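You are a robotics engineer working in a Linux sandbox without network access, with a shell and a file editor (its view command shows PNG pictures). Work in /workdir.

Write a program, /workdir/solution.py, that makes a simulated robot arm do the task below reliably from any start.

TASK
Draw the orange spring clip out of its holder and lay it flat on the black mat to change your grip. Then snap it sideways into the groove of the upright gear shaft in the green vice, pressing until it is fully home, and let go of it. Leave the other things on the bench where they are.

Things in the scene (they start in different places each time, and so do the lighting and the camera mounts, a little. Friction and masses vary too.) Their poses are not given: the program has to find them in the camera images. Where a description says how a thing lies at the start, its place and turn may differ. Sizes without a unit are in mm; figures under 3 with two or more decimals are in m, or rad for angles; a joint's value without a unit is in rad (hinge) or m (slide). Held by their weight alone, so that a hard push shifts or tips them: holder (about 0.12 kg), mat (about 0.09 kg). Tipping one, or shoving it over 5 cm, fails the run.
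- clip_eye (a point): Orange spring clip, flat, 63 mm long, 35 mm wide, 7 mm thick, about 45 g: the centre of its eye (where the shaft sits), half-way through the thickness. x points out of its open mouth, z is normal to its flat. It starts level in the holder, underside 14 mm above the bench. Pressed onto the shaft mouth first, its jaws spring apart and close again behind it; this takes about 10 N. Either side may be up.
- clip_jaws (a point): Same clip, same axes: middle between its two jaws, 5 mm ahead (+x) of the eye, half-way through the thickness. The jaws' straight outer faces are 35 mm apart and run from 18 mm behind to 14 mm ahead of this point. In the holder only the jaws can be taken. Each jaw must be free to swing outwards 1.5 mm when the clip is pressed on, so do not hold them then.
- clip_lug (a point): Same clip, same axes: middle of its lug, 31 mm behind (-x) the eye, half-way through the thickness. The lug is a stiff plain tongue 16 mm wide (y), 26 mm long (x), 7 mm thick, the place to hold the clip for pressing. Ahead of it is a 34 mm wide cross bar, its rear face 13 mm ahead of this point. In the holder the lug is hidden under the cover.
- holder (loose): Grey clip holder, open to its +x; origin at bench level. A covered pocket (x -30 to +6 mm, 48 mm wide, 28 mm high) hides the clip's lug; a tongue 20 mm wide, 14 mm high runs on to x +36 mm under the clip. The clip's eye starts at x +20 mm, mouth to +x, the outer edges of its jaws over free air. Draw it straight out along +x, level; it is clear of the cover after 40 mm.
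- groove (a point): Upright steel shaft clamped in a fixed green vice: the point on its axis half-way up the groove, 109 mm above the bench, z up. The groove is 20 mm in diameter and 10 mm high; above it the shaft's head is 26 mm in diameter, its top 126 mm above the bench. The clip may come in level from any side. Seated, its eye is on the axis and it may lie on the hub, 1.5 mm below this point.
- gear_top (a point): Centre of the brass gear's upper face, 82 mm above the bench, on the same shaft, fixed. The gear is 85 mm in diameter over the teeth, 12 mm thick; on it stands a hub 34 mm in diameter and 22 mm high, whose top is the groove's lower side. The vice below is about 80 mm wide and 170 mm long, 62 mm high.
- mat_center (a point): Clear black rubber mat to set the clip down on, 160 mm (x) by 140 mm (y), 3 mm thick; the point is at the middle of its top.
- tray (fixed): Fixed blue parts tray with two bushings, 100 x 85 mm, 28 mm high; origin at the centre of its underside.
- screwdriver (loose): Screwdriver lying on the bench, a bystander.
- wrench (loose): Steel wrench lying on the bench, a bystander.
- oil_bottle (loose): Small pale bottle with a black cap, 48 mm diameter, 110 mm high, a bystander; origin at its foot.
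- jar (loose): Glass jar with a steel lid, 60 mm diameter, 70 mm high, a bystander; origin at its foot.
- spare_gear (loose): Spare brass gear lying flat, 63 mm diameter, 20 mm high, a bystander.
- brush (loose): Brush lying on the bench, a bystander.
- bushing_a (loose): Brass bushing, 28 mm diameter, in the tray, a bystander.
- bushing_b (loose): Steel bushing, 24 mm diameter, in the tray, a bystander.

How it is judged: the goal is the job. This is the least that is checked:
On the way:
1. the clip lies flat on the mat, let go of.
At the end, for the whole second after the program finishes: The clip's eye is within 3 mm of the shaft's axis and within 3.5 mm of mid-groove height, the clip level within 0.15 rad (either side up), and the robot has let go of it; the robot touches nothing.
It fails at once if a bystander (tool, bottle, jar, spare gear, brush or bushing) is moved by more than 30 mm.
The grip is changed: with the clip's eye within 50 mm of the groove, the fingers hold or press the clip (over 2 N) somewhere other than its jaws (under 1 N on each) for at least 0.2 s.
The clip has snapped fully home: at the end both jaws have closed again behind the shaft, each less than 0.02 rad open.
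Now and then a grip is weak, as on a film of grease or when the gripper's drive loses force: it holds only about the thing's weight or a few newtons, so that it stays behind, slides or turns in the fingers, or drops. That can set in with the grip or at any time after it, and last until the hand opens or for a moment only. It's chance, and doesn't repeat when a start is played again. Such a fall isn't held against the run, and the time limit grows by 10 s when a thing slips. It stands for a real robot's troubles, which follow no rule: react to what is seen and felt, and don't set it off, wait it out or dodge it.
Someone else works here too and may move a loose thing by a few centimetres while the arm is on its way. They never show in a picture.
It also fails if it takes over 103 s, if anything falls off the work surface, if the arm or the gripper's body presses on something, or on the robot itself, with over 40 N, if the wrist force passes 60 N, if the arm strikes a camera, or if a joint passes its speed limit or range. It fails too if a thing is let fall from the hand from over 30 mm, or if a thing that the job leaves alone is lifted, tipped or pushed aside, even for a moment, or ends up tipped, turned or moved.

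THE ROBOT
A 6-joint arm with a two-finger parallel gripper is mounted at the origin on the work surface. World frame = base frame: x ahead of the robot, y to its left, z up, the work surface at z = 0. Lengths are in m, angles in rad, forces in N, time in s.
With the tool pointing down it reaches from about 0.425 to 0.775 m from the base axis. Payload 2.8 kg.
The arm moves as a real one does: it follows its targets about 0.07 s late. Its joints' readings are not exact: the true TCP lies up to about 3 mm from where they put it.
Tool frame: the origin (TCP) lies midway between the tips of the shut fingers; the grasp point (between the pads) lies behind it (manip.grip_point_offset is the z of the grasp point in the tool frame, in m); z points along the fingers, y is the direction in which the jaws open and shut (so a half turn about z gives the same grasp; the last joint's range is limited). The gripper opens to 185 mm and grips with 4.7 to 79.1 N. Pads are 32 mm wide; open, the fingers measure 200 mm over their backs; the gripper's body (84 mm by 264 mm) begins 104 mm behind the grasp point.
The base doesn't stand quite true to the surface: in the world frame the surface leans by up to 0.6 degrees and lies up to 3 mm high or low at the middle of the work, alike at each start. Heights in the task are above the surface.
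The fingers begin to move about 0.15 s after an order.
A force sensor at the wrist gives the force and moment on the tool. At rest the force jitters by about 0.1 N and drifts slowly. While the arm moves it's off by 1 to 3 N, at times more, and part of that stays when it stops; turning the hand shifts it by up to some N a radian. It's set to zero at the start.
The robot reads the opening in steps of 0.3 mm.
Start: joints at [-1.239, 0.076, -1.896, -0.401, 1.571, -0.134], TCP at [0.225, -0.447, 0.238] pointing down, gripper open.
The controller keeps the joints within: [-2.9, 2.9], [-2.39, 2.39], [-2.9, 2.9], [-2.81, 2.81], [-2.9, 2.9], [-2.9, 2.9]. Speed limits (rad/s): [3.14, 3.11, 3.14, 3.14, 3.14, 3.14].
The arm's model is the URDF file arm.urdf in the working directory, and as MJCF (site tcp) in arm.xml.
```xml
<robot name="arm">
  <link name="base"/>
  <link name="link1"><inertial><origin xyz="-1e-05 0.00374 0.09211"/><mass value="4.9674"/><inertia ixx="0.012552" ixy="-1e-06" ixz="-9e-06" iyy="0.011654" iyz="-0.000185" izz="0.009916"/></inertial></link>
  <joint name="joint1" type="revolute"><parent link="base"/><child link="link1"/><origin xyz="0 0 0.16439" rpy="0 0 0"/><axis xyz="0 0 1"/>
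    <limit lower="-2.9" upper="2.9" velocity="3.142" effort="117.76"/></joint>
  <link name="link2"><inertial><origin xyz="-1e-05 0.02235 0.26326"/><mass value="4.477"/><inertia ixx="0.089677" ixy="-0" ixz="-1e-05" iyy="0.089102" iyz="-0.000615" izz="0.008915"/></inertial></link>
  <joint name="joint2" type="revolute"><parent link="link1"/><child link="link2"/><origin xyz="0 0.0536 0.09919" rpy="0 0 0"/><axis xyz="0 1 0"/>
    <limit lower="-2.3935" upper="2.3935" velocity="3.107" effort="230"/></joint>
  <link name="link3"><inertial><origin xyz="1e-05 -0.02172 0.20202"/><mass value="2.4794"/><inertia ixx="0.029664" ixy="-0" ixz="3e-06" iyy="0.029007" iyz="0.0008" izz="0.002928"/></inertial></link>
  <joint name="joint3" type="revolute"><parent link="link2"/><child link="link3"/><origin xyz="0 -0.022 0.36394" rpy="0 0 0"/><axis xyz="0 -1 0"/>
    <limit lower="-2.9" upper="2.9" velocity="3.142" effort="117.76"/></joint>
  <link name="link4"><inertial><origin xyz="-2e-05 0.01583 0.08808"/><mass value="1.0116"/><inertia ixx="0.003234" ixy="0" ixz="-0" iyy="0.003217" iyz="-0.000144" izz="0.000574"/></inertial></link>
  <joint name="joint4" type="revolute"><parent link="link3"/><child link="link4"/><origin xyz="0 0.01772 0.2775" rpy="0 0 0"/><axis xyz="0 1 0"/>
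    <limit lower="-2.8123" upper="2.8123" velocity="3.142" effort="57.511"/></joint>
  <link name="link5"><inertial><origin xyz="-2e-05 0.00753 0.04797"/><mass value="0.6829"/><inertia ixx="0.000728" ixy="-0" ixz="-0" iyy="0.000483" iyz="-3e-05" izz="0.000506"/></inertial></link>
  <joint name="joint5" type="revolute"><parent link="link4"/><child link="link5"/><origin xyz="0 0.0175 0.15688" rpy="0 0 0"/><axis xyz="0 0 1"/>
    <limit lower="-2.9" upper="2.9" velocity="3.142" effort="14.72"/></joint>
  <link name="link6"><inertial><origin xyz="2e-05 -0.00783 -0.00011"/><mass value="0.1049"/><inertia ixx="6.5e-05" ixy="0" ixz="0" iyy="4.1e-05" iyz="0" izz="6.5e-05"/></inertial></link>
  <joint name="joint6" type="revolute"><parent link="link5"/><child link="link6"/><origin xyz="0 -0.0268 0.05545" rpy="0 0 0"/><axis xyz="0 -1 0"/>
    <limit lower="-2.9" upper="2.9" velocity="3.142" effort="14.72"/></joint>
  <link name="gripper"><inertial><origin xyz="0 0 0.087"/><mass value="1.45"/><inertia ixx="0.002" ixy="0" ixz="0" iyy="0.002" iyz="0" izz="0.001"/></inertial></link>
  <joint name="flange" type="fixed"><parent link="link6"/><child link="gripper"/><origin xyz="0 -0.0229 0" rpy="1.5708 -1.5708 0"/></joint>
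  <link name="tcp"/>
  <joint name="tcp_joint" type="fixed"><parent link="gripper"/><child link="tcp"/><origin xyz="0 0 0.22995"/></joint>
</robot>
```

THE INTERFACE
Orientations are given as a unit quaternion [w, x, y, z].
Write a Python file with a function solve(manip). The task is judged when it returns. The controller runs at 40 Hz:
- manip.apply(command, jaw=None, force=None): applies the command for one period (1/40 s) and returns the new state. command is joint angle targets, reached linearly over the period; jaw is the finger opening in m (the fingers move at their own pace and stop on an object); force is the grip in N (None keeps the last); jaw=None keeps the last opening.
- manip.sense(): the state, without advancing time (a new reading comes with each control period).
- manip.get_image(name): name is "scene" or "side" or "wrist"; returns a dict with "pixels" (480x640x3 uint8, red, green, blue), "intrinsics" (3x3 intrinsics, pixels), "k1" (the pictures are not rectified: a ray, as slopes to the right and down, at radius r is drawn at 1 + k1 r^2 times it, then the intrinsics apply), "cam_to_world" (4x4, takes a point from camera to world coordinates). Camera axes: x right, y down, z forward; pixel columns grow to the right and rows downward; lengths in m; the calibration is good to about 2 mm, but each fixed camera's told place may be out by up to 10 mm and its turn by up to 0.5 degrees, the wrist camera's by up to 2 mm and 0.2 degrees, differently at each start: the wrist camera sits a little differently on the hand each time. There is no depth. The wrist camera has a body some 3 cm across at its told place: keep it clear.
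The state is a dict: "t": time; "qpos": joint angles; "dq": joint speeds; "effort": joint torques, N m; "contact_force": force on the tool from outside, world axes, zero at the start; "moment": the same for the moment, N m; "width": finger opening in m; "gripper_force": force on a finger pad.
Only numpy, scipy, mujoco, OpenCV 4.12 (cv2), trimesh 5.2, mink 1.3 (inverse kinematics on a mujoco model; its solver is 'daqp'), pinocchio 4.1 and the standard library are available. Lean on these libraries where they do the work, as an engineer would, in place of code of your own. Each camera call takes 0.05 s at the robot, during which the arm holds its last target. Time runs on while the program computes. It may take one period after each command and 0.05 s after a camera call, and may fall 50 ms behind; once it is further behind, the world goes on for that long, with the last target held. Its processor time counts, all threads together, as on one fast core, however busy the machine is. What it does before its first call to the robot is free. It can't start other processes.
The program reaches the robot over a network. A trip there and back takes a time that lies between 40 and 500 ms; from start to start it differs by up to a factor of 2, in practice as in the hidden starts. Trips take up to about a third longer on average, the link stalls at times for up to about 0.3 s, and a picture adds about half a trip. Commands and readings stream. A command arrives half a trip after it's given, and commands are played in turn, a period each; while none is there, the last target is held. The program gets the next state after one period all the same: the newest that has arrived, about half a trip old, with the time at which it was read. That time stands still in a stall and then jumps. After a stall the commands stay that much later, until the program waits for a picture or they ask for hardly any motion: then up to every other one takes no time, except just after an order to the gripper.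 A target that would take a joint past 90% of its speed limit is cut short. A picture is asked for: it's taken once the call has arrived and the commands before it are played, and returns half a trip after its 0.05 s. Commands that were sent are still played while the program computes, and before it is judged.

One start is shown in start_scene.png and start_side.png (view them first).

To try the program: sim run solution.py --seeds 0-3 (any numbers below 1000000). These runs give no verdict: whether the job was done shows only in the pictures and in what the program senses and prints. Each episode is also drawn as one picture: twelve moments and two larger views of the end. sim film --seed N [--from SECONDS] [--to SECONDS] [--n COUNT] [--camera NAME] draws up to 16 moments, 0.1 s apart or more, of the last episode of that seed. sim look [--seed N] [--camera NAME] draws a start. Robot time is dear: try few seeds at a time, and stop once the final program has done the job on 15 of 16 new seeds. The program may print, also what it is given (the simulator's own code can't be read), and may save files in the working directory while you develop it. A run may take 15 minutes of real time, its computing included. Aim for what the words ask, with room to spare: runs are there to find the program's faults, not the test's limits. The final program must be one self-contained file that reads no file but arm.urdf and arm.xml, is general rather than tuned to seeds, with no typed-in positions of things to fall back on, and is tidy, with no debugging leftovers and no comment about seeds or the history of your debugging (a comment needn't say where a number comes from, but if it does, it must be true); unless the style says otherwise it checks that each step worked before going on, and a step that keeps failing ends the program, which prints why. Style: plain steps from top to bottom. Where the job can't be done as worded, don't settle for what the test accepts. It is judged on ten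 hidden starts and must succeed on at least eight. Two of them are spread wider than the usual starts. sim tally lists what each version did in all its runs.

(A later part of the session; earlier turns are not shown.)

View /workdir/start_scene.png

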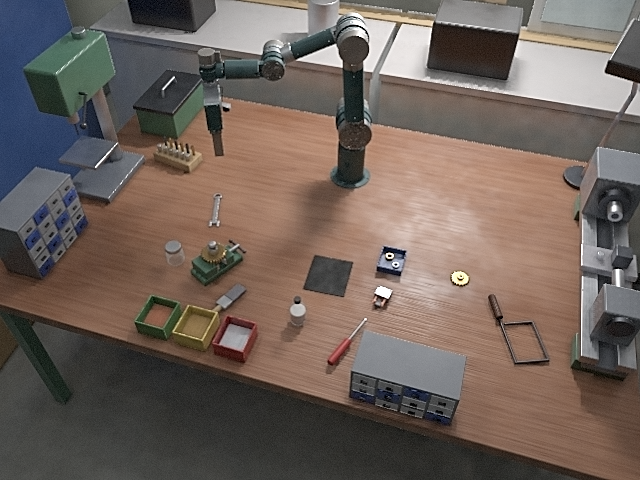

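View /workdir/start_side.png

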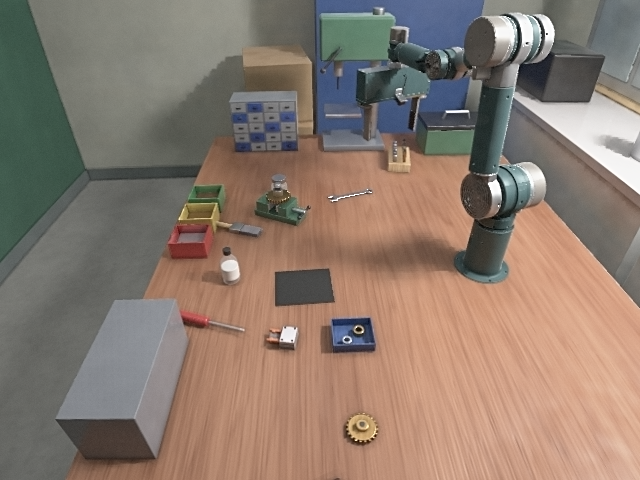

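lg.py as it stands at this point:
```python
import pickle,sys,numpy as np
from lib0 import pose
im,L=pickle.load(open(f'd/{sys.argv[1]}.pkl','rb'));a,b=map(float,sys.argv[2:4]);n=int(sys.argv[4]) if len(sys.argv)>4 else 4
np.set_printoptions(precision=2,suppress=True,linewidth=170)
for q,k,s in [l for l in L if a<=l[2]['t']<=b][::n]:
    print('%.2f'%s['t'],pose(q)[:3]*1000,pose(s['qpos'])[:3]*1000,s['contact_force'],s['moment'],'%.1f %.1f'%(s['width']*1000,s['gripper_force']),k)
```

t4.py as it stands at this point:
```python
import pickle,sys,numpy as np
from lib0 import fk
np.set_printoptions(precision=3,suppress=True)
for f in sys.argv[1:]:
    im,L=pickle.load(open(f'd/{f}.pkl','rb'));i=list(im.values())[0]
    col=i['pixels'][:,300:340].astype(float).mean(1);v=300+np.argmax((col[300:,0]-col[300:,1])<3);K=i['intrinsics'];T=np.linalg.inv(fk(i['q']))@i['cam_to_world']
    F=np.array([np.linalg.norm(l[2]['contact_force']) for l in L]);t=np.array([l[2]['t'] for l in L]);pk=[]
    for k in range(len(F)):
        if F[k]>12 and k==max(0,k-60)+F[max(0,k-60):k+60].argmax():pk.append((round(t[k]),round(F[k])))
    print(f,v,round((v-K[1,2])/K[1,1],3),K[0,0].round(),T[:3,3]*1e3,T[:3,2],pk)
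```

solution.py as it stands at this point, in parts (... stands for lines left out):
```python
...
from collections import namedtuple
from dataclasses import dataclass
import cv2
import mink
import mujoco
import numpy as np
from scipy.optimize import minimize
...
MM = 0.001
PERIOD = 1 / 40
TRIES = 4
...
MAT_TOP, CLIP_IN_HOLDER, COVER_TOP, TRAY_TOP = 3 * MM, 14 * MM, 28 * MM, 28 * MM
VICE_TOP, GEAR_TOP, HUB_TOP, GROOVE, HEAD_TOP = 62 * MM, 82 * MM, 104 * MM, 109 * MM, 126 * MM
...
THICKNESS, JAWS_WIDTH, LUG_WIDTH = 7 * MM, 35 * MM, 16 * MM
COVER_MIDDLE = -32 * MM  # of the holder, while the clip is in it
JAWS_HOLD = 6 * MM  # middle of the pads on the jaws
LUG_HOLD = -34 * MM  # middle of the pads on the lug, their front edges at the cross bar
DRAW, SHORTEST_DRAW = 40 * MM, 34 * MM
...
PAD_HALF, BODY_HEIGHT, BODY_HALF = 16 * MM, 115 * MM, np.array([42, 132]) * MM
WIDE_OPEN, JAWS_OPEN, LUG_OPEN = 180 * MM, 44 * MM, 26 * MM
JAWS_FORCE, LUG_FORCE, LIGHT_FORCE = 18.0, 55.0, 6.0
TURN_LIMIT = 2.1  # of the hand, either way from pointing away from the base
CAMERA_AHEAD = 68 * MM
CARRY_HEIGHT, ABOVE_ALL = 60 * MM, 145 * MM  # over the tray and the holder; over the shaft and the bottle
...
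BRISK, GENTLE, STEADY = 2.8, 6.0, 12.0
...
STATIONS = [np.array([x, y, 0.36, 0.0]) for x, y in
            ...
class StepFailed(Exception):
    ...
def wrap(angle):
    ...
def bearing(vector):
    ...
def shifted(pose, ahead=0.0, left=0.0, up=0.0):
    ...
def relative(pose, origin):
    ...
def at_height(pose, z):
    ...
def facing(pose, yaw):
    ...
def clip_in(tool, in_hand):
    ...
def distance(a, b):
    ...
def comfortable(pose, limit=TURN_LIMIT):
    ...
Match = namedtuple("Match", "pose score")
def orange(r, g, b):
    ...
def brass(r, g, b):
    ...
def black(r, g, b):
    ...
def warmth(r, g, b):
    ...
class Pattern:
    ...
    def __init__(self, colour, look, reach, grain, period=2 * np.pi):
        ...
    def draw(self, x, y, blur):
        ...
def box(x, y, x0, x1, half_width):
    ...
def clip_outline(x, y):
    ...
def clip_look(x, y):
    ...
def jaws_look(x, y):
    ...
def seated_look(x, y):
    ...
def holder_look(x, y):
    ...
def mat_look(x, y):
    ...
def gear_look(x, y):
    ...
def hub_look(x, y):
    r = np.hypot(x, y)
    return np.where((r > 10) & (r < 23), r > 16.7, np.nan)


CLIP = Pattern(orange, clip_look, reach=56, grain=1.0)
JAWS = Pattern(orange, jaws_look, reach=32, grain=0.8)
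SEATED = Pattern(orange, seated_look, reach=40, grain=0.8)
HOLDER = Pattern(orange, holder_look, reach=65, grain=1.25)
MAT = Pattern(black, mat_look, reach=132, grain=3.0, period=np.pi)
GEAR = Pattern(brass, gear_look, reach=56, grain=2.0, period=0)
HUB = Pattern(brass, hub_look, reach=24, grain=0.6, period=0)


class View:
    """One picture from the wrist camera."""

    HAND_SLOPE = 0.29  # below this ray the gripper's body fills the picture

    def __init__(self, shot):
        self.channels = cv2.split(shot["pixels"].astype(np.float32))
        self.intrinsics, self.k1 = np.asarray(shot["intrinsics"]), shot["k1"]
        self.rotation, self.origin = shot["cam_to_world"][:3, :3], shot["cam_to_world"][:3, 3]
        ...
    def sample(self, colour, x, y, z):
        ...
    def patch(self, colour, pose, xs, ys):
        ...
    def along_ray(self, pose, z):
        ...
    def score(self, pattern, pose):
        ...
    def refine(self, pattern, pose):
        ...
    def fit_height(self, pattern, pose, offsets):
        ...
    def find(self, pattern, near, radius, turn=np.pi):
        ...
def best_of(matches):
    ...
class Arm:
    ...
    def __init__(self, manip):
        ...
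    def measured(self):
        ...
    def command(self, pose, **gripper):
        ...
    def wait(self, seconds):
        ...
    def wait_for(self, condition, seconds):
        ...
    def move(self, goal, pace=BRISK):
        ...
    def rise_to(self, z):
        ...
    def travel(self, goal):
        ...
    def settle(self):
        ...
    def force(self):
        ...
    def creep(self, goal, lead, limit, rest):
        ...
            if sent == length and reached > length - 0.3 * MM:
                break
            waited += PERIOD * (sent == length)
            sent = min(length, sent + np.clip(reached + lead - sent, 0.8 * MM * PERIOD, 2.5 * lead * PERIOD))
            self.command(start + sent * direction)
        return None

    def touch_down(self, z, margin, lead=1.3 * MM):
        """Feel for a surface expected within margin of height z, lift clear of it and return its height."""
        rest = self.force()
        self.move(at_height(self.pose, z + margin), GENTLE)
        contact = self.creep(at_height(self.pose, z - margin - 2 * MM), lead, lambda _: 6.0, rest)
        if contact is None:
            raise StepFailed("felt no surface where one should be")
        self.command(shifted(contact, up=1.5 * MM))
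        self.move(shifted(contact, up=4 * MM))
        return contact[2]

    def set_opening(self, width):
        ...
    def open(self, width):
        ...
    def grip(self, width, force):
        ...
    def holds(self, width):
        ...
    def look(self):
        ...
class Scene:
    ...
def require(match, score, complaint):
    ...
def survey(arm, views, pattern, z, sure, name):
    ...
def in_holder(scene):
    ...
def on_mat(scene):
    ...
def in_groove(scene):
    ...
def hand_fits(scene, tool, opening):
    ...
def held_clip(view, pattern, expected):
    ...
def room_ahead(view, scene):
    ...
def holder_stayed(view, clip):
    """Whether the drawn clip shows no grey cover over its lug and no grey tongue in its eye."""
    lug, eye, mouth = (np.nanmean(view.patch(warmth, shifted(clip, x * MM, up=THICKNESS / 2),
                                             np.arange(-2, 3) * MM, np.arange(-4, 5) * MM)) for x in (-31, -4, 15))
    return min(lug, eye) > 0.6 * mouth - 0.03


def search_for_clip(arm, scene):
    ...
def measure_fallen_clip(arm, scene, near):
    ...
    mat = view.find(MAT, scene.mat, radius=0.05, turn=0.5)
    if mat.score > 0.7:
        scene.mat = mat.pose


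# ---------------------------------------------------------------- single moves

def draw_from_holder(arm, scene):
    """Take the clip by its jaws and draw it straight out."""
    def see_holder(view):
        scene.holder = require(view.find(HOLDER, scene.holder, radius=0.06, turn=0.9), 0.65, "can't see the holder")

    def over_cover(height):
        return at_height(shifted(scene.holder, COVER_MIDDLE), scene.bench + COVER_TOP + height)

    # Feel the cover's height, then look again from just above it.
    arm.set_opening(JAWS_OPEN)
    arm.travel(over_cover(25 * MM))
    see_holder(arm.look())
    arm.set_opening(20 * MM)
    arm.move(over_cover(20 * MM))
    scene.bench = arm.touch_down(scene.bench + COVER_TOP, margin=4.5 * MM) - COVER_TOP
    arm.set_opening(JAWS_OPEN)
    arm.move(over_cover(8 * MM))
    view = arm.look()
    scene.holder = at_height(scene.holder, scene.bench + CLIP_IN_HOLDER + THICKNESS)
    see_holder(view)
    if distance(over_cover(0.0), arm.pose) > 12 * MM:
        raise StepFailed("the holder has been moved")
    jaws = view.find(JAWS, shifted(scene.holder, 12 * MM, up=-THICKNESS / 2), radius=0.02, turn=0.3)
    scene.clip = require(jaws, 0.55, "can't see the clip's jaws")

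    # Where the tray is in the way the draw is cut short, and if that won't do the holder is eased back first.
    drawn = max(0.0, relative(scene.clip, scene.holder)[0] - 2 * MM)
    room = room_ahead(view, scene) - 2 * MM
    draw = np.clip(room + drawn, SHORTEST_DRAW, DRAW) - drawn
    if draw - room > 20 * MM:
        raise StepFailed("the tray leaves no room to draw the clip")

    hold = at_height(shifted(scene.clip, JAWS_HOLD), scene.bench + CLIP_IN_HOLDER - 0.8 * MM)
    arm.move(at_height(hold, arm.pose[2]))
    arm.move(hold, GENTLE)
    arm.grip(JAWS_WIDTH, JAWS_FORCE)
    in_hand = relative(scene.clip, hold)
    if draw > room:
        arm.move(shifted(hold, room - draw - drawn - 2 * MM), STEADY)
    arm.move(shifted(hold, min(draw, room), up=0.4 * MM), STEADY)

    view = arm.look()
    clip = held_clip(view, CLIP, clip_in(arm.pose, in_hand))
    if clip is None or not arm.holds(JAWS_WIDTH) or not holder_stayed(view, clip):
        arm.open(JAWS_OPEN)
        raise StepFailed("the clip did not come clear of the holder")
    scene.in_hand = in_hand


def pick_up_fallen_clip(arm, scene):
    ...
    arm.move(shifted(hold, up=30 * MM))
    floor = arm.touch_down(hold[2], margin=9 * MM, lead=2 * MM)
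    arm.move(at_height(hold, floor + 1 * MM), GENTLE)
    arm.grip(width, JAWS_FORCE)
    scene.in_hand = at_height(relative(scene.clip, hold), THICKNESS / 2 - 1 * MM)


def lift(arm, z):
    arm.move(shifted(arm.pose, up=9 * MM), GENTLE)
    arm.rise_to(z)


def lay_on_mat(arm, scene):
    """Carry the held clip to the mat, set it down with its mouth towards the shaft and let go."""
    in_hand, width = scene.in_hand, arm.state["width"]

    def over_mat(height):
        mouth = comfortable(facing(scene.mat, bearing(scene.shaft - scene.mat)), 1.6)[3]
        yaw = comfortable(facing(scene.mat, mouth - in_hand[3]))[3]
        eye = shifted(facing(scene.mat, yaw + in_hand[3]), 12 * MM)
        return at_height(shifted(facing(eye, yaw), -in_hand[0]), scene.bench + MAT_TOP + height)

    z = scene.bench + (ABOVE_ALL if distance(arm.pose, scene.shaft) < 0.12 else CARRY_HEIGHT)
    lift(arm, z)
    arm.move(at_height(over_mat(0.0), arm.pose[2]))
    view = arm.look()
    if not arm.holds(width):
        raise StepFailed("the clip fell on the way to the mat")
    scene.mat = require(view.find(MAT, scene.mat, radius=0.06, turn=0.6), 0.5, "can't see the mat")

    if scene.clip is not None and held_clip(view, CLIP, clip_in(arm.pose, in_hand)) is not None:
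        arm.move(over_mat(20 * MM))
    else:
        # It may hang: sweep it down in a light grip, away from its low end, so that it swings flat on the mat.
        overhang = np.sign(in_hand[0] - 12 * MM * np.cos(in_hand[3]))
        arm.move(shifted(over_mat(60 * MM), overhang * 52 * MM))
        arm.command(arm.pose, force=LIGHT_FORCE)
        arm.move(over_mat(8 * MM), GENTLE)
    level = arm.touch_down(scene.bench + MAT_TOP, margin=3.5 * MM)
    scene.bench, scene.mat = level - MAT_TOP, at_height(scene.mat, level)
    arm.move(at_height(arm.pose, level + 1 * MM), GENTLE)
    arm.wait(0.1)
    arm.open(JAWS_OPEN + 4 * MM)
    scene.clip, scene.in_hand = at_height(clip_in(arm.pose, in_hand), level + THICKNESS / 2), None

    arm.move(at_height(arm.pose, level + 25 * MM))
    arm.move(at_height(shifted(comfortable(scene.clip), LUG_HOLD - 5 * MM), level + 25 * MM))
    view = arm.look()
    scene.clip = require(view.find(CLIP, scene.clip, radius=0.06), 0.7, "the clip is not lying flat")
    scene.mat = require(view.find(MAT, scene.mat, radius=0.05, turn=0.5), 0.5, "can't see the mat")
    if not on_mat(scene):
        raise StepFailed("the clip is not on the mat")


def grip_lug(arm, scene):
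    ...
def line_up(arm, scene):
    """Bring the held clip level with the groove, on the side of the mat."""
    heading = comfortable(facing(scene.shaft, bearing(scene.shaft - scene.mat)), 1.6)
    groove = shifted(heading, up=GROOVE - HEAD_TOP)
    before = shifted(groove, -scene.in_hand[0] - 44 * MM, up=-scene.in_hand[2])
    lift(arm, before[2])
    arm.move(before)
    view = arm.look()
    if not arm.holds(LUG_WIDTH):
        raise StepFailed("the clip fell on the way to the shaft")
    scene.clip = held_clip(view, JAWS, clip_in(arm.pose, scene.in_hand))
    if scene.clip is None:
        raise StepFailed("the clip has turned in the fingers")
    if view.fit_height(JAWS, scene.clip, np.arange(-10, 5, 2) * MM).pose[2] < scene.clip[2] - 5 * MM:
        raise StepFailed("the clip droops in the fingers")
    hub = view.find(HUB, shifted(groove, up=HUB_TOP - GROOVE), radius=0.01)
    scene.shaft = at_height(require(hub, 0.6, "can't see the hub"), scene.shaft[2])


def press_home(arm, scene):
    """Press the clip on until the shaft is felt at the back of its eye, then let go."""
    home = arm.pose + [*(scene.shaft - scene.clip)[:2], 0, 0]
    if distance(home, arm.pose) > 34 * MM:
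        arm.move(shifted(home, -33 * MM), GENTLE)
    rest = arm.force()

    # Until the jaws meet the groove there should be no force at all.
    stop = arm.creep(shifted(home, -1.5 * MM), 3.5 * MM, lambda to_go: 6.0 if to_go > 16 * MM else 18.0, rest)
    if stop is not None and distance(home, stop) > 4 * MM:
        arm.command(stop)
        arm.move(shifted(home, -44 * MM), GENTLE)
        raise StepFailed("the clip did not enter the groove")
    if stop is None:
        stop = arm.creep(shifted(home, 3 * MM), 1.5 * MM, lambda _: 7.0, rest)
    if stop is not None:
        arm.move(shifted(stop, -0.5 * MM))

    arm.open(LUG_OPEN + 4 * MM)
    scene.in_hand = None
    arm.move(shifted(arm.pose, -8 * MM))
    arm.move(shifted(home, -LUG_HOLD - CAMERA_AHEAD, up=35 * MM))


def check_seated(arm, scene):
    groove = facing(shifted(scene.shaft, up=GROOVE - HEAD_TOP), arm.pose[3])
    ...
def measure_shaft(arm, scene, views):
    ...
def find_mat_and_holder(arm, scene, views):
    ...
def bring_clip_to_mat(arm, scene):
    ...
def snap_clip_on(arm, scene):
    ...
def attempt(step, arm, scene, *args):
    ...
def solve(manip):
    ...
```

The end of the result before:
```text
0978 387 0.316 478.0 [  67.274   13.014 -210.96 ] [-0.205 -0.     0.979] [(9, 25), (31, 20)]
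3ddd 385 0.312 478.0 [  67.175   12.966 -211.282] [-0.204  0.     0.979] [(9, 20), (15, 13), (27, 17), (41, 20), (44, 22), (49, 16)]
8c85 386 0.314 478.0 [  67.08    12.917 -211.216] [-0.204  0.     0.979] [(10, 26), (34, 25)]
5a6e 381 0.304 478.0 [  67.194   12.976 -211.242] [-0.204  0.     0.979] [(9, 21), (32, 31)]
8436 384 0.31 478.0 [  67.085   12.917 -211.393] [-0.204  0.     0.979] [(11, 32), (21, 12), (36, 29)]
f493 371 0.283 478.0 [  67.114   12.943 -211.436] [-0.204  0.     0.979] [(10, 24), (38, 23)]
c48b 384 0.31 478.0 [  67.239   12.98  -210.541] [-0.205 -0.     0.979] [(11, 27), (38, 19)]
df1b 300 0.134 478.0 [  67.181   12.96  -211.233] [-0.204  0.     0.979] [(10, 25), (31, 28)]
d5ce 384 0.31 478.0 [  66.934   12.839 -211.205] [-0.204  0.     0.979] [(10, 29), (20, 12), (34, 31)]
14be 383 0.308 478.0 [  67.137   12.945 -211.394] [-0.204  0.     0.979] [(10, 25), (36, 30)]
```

```bash
cd /workdir; python - <<'E'
s=open('solution.py').read()
def rep(a,b):
    global s
    assert s.count(a)==1,a
    s=s.replace(a,b)
rep("HAND_SLOPE = 0.29","HAND_SLOPE = 0.27")
rep("for x in (-31, -4, 15))","for x in (-23, -4, 15))")
rep("lead=1.3 * MM","lead=1.15 * MM")
rep("lambda _: 6.0, rest)","lambda _: 5.0, rest)")
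rep('''def lift(arm, z):
    arm.move(shifted(arm.pose, up=9 * MM), GENTLE)
    arm.rise_to(z)


''','')
rep('''    z = scene.bench + (ABOVE_ALL if distance(arm.pose, scene.shaft) < 0.12 else CARRY_HEIGHT)
    lift(arm, z)
''','''    arm.move(shifted(arm.pose, up=9 * MM), GENTLE)
    arm.rise_to(scene.bench + (ABOVE_ALL if distance(arm.pose, scene.shaft) < 0.12 else CARRY_HEIGHT))
''')
rep('''    lift(arm, before[2])
''','''    start = arm.pose
    arm.move(shifted(start, up=9 * MM), GENTLE)
    if arm.state["gripper_force"] < 0.3 * LUG_FORCE:
        arm.move(start, GENTLE)
        let_go(arm, scene, LUG_OPEN)
        raise StepFailed("the grip on the lug has given way")
    arm.rise_to(before[2])
''')
rep('''def draw_from_holder(''','''def let_go(arm, scene, opening):
    arm.open(opening)
    scene.in_hand = None


def draw_from_holder(''')
rep('''    arm.open(JAWS_OPEN + 4 * MM)
    scene.clip, scene.in_hand = at_height(clip_in(arm.pose, in_hand), level + THICKNESS / 2), None
''','''    let_go(arm, scene, JAWS_OPEN + 4 * MM)
    scene.clip = at_height(clip_in(arm.pose, in_hand), level + THICKNESS / 2)
''')
rep('''    arm.open(LUG_OPEN + 4 * MM)
    scene.in_hand = None
''','''    let_go(arm, scene, LUG_OPEN + 4 * MM)
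''')
open('solution.py','w').write(s)
E
cat > inj.py <<'E'

_ap=_Rec.apply
_st={'n':None,'done':False}
def _apply(s,q,**k):
    if _st['n'] is not None:
        _st['n']+=1
        if _st['n']==FAULT[2]: k=dict(jaw=s.log[-1][2]['width']+FAULT[4]); print('  INJECT',s.log[-1][2]['t'])
        if _st['n']==FAULT[2]+FAULT[3]: k=dict(jaw=0.0); _st['n']=None
    return _ap(s,q,**k)
_Rec.apply=_apply
def _arm(owner,name):
    f=getattr(Arm,name) if owner else globals()[name]
    def g(*a,**k):
        if owner: r=f(*a,**k)
        if not _st['done']: _st['done']=True;_st['n']=0
        return r if owner else f(*a,**k)
    g.__name__=name
    setattr(Arm,name,g) if owner else globals().__setitem__(name,g)
_arm(FAULT[0],FAULT[1])
E
t(){ (cat solution.py rec.py; echo "FAULT=$2"; cat inj.py) > dev_$1.py; sim run dev_$1.py --seeds $1 > d/out_$1.txt 2>&1; }
t 10 "(1,'grip',45,60,.004)"; t 11 "(0,'lay_on_mat',55,20,.004)"; t 12 "(0,'line_up',80,20,.004)"; t 13 "(0,'press_home',30,20,.004)"; cat d/out_1[0-3].txt
```

```text
seed 10: stopped at 46.58 s: the force at the wrist passed 60 N (46.58 s, 0.42 s of it while the program computed)
  peaks (forces smoothed over 0.04 s; joint_speed as a share of its limit): {'wrist_N': 64.22, 'joint_speed': 0.53}
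  printed:
      2.4 survey [ 562.1 -331.5   82.     0. ]
      touch exp 126.0 got 124.7 in 4.1s
      9.3 survey [542.4 -90.1   1.7  70.9]
      9.3 survey [522.  100.1  19.7 -72.4]
      touch exp 26.7 got 27.4 in 3.3s
      INJECT 21.175
      held [-13.5   0.6   0.  466.3] 0.36
    At 24 s, in bring_clip_to_mat: the clip did not come clear of the holder.
      28.8 search_for_clip [555.7 114.6   2.9 351.7]
      touch exp -0.6 got -0.1 in 3.7s
      35.6 pick_up_fallen_clip 
      held [-5.5  1.8  0.  17.3] 0.84
      touch exp 2.4 got 2.8 in 3.0s
      45.4 lay_on_mat 
    log 48e6 weak at [22, 44]
seed 10 drawn, picture: /workdir/pics/film_17_10.png
1 run
seed 11: ran (81.42 s, 0.92 s of it while the program computed)
  peaks (forces smoothed over 0.04 s; joint_speed as a share of its limit): {'wrist_N': 46.51, 'joint_speed': 0.72}
  printed:
      2.4 survey [ 504.5 -331.5   82.     0. ]
      touch exp 126.0 got 124.2 in 4.6s
      9.9 survey [ 523.4 -126.6    1.2  -73.6]
      9.9 survey [506.   25.3  19.2  38.4]
      touch exp 26.2 got 26.9 in 3.4s
      held [ -0.2  -0.8   0.  -13.1] 0.84
      24.1 draw_from_holder 
      INJECT 25.475
    At 28 s, in bring_clip_to_mat: the clip fell on the way to the mat.
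      33.4 search_for_clip [555.3  20.    2.4  -8. ]
      touch exp -1.1 got -0.5 in 3.9s
      40.4 pick_up_fallen_clip 
      held [ -2.6   0.    0.  -18.8] 0.88
      touch exp 1.9 got 1.8 in 3.4s
      50.6 lay_on_mat 
    At 55 s, in snap_clip_on: the grip on the lug has given way.
      60.7 search_for_clip [ 521.5 -137.7    2.3 4608.8]
      held [-0.2 -0.5  0.  10.5] 0.86
      69.6 line_up 
      79.1 press_home 
    The clip is seated, its eye 0.6 mm from the shaft's axis.
    log 5378 weak at [26, 39, 49, 54, 78]
    gear:0.72 hub:0.96 mat:0.99 holder:0.85 holder:0.89 holder:0.88 jaws:0.81 room:inf clip:0.89 mat:0.77 flat:0.93 mat:0.85 clip:0.95 hub:0.97 shaft:0.94
seed 11 drawn, picture: /workdir/pics/film_18_11.png
1 run
seed 12: ran (93.42 s, 0.64 s of it while the program computed)
  peaks (forces smoothed over 0.04 s; joint_speed as a share of its limit): {'wrist_N': 44.68, 'joint_speed': 0.64}
  printed:
      2.5 survey [ 603.3 -281.4   82.     0. ]
      touch exp 126.0 got 125.1 in 4.9s
      10.5 survey [425.6 -74.9   2.1 -75.6]
      13.8 survey [568.5 199.6  20.1 202.6]
      touch exp 27.1 got 28.2 in 3.8s
      held [-0.3  0.3  0.   6.5] 0.81
      28.7 draw_from_holder 
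      held [0.1 0.2 0.  7.9] 0.85
      touch exp 3.2 got 1.2 in 4.9s
      41.0 lay_on_mat 
      INJECT 46.65
    At 48 s, in snap_clip_on: the clip fell on the way to the shaft.
      53.2 search_for_clip [ 518.5 -201.6    1.7 5077.4]
      touch exp -1.8 got -1.4 in 4.6s
      61.8 pick_up_fallen_clip 
      held [ 1.3  0.2  0.  -3.4] 0.86
      touch exp 1.2 got 2.1 in 3.3s
      72.9 lay_on_mat 
      held [  0.9   0.7   0.  -10.8] 0.78
      80.2 line_up 
      90.9 press_home 
    The clip is seated, its eye 1.0 mm from the shaft's axis.
    log 671b weak at [39, 47, 60, 71, 76, 90]
    gear:0.74 hub:0.97 mat:0.98 holder:0.91 holder:0.88 holder:0.86 jaws:0.78 room:inf mat:0.75 flat:0.93 mat:0.82 clip:0.81 mat:0.73 flat:0.94 mat:0.82 hub:0.97 shaft:0.91
seed 12 drawn, picture: /workdir/pics/film_19_12.png
1 run
seed 13: ran (72.38 s, 1.35 s of it while the program computed)
  peaks (forces smoothed over 0.04 s; joint_speed as a share of its limit): {'wrist_N': 24.11, 'joint_speed': 0.54}; upsets: ['mat was moved 32 mm at 4.0 s']
  printed:
      2.5 survey [ 561.3 -200.9   82.     0. ]
      touch exp 126.0 got 125.0 in 4.8s
      10.2 survey [ 481.9    1.6    2.  3042.9]
      13.3 survey [481.9 160.9  20.  379.6]
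      touch exp 27.0 got 27.3 in 4.2s
      held [-1.2 -1.3  0.  -7.1] 0.79
      28.3 draw_from_holder 
      held [ -0.6  -0.5   0.  -14.7] 0.74
      touch exp 2.3 got 1.7 in 4.0s
      39.8 lay_on_mat 
      held [ 1.2 -0.7  0.   6. ] 0.79
      46.4 line_up 
      INJECT 47.1333
      56.6 press_home 
    At 57 s, in snap_clip_on: the clip is not on the shaft (match 0.52).
      61.7 search_for_clip [ 519.9 -114.2    2.2 3776.7]
    At 62 s, in snap_clip_on: the clip lies too close to the shaft for the hand.
      66.2 search_for_clip [ 520.  -114.2    2.2 3776.2]
    At 66 s, in snap_clip_on: the clip lies too close to the shaft for the hand.
      70.6 search_for_clip [ 519.9 -114.2    2.2 3776. ]
    At 71 s, in snap_clip_on: the clip lies too close to the shaft for the hand.
    Giving up: snap_clip_on failed 4 times.
    log c4bb weak at [48]
    gear:0.78 hub:0.97 mat:0.90 holder:0.88 holder:0.86 holder:0.85 jaws:0.76 room:inf mat:0.79 flat:0.84 mat:0.80 hub:0.97 shaft:0.52 clip:0.75 clip:0.76 clip:0.76
seed 13 drawn, picture: /workdir/pics/film_20_13.png
1 run
```

```bash
cd /workdir; python lg.py 48e6 40 47 5;python t4.py 5378 671b; python - <<'E'
import pickle,cv2,numpy as np
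I=[]
for f,sel in [('48e6',[4,5,6,7,8]),('671b',[8,9,10,11]),('c4bb',[9,10,11])]:
    o=pickle.load(open(f'd/{f}.pkl','rb'))[0];ks=list(o)
    I+=[cv2.putText(o[ks[i]]['pixels'][:400,:,::-1].copy(),f+' '+ks[i],(5,395),0,.7,(255,255,255),2) for i in sel]
cv2.imwrite('m.png',np.vstack([np.hstack(I[i:i+3]) for i in range(0,12,3)]))
E
```

View /workdir/m.png

```text
40.03 [ 545.29 -102.39   19.89] [ 546.68 -103.     29.88] [-0.14 -0.2  -2.57] [-0.06 -0.01  0.  ] 34.7 18.0 {}
40.16 [ 545.29 -102.39   15.61] [ 545.55 -102.63   21.37] [ 0.44 -0.02 -2.56] [-0.05  0.01 -0.01] 34.7 18.0 {}
40.28 [ 545.29 -102.39   10.75] [ 545.86 -102.73   21.56] [ 0.34 -0.17 -1.51] [-0.06 -0.01 -0.01] 34.7 18.0 {}
40.41 [ 545.29 -102.39    7.19] [ 546.51 -102.94   21.51] [ 0.03 -0.1  -0.97] [-0.05 -0.01  0.  ] 34.7 18.0 {}
40.52 [ 545.29 -102.39    5.91] [ 546.23 -102.86   17.61] [ 0.41 -0.65 -0.75] [-0.05  0.    0.  ] 34.7 18.0 {}
40.66 [ 545.29 -102.39    5.81] [ 545.36 -102.58   11.41] [ 0.15 -0.2  -1.16] [-0.06 -0.01 -0.  ] 34.7 18.0 {}
40.78 [ 545.29 -102.39    5.71] [ 545.07 -102.49    7.12] [-0.41  0.06 -1.2 ] [-0.07 -0.01  0.01] 34.7 18.0 {}
40.91 [ 545.29 -102.39    5.41] [ 545.11 -102.51    5.61] [-0.21 -0.2  -1.44] [-0.06  0.02  0.  ] 34.7 18.0 {}
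41.03 [ 545.29 -102.39    5.05] [ 545.26 -102.55    5.7 ] [-0.33  0.2  -1.33] [-0.01  0.    0.  ] 34.7 18.0 {}
41.14 [ 545.29 -102.39    4.69] [ 545.33 -102.57    5.75] [-0.2   0.11 -1.34] [-0.01 -0.01 -0.  ] 34.7 18.0 {}
41.27 [ 545.29 -102.39    4.54] [ 545.55 -102.64    5.88] [-0.2  -0.13 -1.03] [-0.02 -0.01  0.  ] 34.7 18.0 {}
41.41 [ 545.29 -102.39    4.38] [ 545.56 -102.63    5.39] [-0.33 -0.11 -0.7 ] [-0.   -0.    0.01] 34.7 18.0 {}
41.53 [ 545.29 -102.39    4.02] [ 545.54 -102.62    4.94] [-0.32  0.04 -0.41] [-0.01  0.   -0.  ] 34.7 18.0 {}
41.66 [ 545.29 -102.39    3.66] [ 545.46 -102.6     4.68] [-0.06 -0.22 -0.58] [-0.01 -0.01  0.01] 34.7 18.0 {}
41.78 [ 545.29 -102.39    3.31] [ 545.13 -102.5     4.34] [-0.16 -0.07 -0.54] [-0.  0.  0.] 34.7 18.0 {}
41.90 [ 545.29 -102.39    2.95] [ 545.13 -102.51    4.  ] [-0.13 -0.11 -0.49] [-0.01  0.    0.01] 34.7 18.0 {}
42.02 [ 545.29 -102.39    2.59] [ 545.17 -102.52    3.67] [ 0.01 -0.09 -0.45] [ 0. -0.  0.] 34.7 18.0 {}
42.16 [ 545.29 -102.39    2.23] [ 545.23 -102.53    3.33] [-0.2  -0.12 -0.24] [0.01 0.02 0.01] 34.7 18.0 {}
42.27 [ 545.29 -102.39    1.99] [ 545.29 -102.55    3.08] [-0.22 -0.09  0.48] [0.03 0.06 0.01] 34.7 18.0 {}
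42.38 [ 545.29 -102.39    1.79] [ 545.44 -102.6     2.94] [-0.94  0.09  2.41] [0.1  0.2  0.02] 34.7 18.0 {}
42.51 [ 545.29 -102.39    4.34] [ 545.62 -102.66    2.8 ] [-1.64  0.23  5.22] [0.17 0.38 0.02] 34.7 18.0 {}
42.64 [ 545.29 -102.39    6.02] [ 545.79 -102.7     2.71] [-1.83  0.61  7.03] [0.23 0.48 0.03] 34.7 18.0 {}
42.78 [ 545.29 -102.39    6.81] [ 545.94 -102.74    2.62] [-2.48  0.57  8.52] [0.32 0.61 0.04] 34.7 18.0 {}
42.88 [ 545.29 -102.39    5.71] [ 546.02 -102.76    2.93] [0.42 0.61 2.85] [0.21 0.01 0.01] 34.7 18.0 {}
43.02 [ 545.29 -102.39    4.02] [ 544.68 -102.36    3.26] [-0.04  0.16 -0.46] [0.01 0.01 0.  ] 34.7 18.0 {}
43.12 [ 545.29 -102.39    3.82] [ 544.63 -102.35    5.11] [-0.51  0.29 -0.39] [-0. -0.  0.] 34.7 18.0 {}
43.28 [ 545.29 -102.39    3.82] [ 544.79 -102.39    5.81] [-0.    0.04 -1.48] [-0.02 -0.02  0.01] 34.7 18.0 {}
43.41 [ 545.29 -102.39    3.82] [ 544.89 -102.43    5.41] [-0.07 -0.29 -1.02] [-0.06  0.01  0.01] 34.7 18.0 {}
43.53 [ 545.29 -102.39    3.82] [ 545.11 -102.49    4.6 ] [-0.04  0.01 -0.65] [ 0.   -0.    0.02] 34.7 18.0 {}
43.66 [ 545.29 -102.39    3.82] [ 545.14 -102.5     4.25] [-0.13 -0.21 -0.56] [-0.   -0.01  0.  ] 34.7 18.0 {}
43.77 [ 545.29 -102.39    3.82] [ 545.19 -102.52    4.07] [ 0.02 -0.19  0.04] [ 0.01 -0.    0.01] 45.1 0.0 {}
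43.91 [ 545.29 -102.39    5.65] [ 545.15 -102.51    3.88] [ 0.04 -0.09 -0.06] [ 0.01 -0.    0.01] 47.9 0.0 {}
44.04 [ 545.29 -102.39   15.82] [ 545.14 -102.52    3.8 ] [ 0.02 -0.15  0.02] [0.01 0.01 0.01] 47.9 0.0 {}
44.12 [ 545.29 -102.39   25.98] [ 545.15 -102.51    3.78] [ 0.12 -0.24 -0.02] [0.01 0.   0.  ] 47.9 0.0 {}
44.28 [ 545.29 -102.36   27.82] [ 545.01 -102.47    4.14] [ 0.29 -0.35  0.32] [-0.01 -0.06  0.  ] 47.9 0.0 {}
44.41 [544.96 -97.9   27.82] [ 542.58 -101.7    11.09] [-0.97 -0.93 -0.39] [-0.01  0.02 -0.01] 47.9 0.0 {}
44.53 [543.97 -84.52  27.82] [ 544.59 -102.34   25.25] [0.3  0.18 0.98] [ 0.01 -0.02  0.  ] 47.9 0.0 {}
44.64 [542.9  -70.06  27.82] [ 546.04 -102.8    29.58] [0.65 0.09 1.22] [-0.   -0.03 -0.  ] 47.9 0.0 {}
44.77 [542.43 -63.72  27.82] [546.32 -99.8   29.35] [ 0.31 -1.36  0.86] [-0.09  0.02 -0.  ] 47.9 0.0 {}
44.90 [542.42 -63.49  27.82] [545.07 -87.15  27.66] [ 1.26 -0.48 -0.63] [-0.05 -0.03  0.02] 47.9 0.2 {}
45.57 [542.2  -62.45  27.82] [542.48 -62.55  27.67] [-0.46 -0.46 -0.31] [-0.13  0.13  0.02] 47.9 0.3 {}
45.67 [540.39 -54.    27.82] [542.53 -62.56  27.71] [-0.54 -0.32 -0.36] [-0.11  0.12  0.02] 47.9 0.3 {}
45.81 [539.23 -48.52  27.82] [542.56 -62.57  27.73] [-0.67 -0.37 -0.4 ] [-0.1   0.11  0.01] 47.9 0.3 {}
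45.93 [539.22 -48.47  27.58] [542.24 -62.48  27.78] [0.37 0.2  0.48] [-0.07  0.03  0.06] 47.4 0.9 {}
46.06 [539.22 -48.47  25.67] [541.21 -57.6   28.58] [ 0.74 -3.61  2.93] [-0.58  0.04  0.03] 30.6 5.7 {}
46.18 [539.22 -48.47  21.52] [540.47 -53.14  29.78] [-6.13 -7.63 14.16] [-1.61  1.8   0.22] 26.4 7.9 {}
46.31 [539.22 -48.47  15.92] [540.32 -53.1   29.96] [-7.63 -7.7  14.37] [-1.63  2.22  0.27] 26.2 7.7 {}
5378 385 0.312 478.0 [  67.184   12.971 -211.278] [-0.204  0.     0.979] [(10, 22), (39, 49), (48, 24)]
671b 381 0.304 478.0 [  67.097   12.916 -211.453] [-0.204  0.     0.979] [(11, 19), (38, 30), (60, 47), (70, 30)]
```

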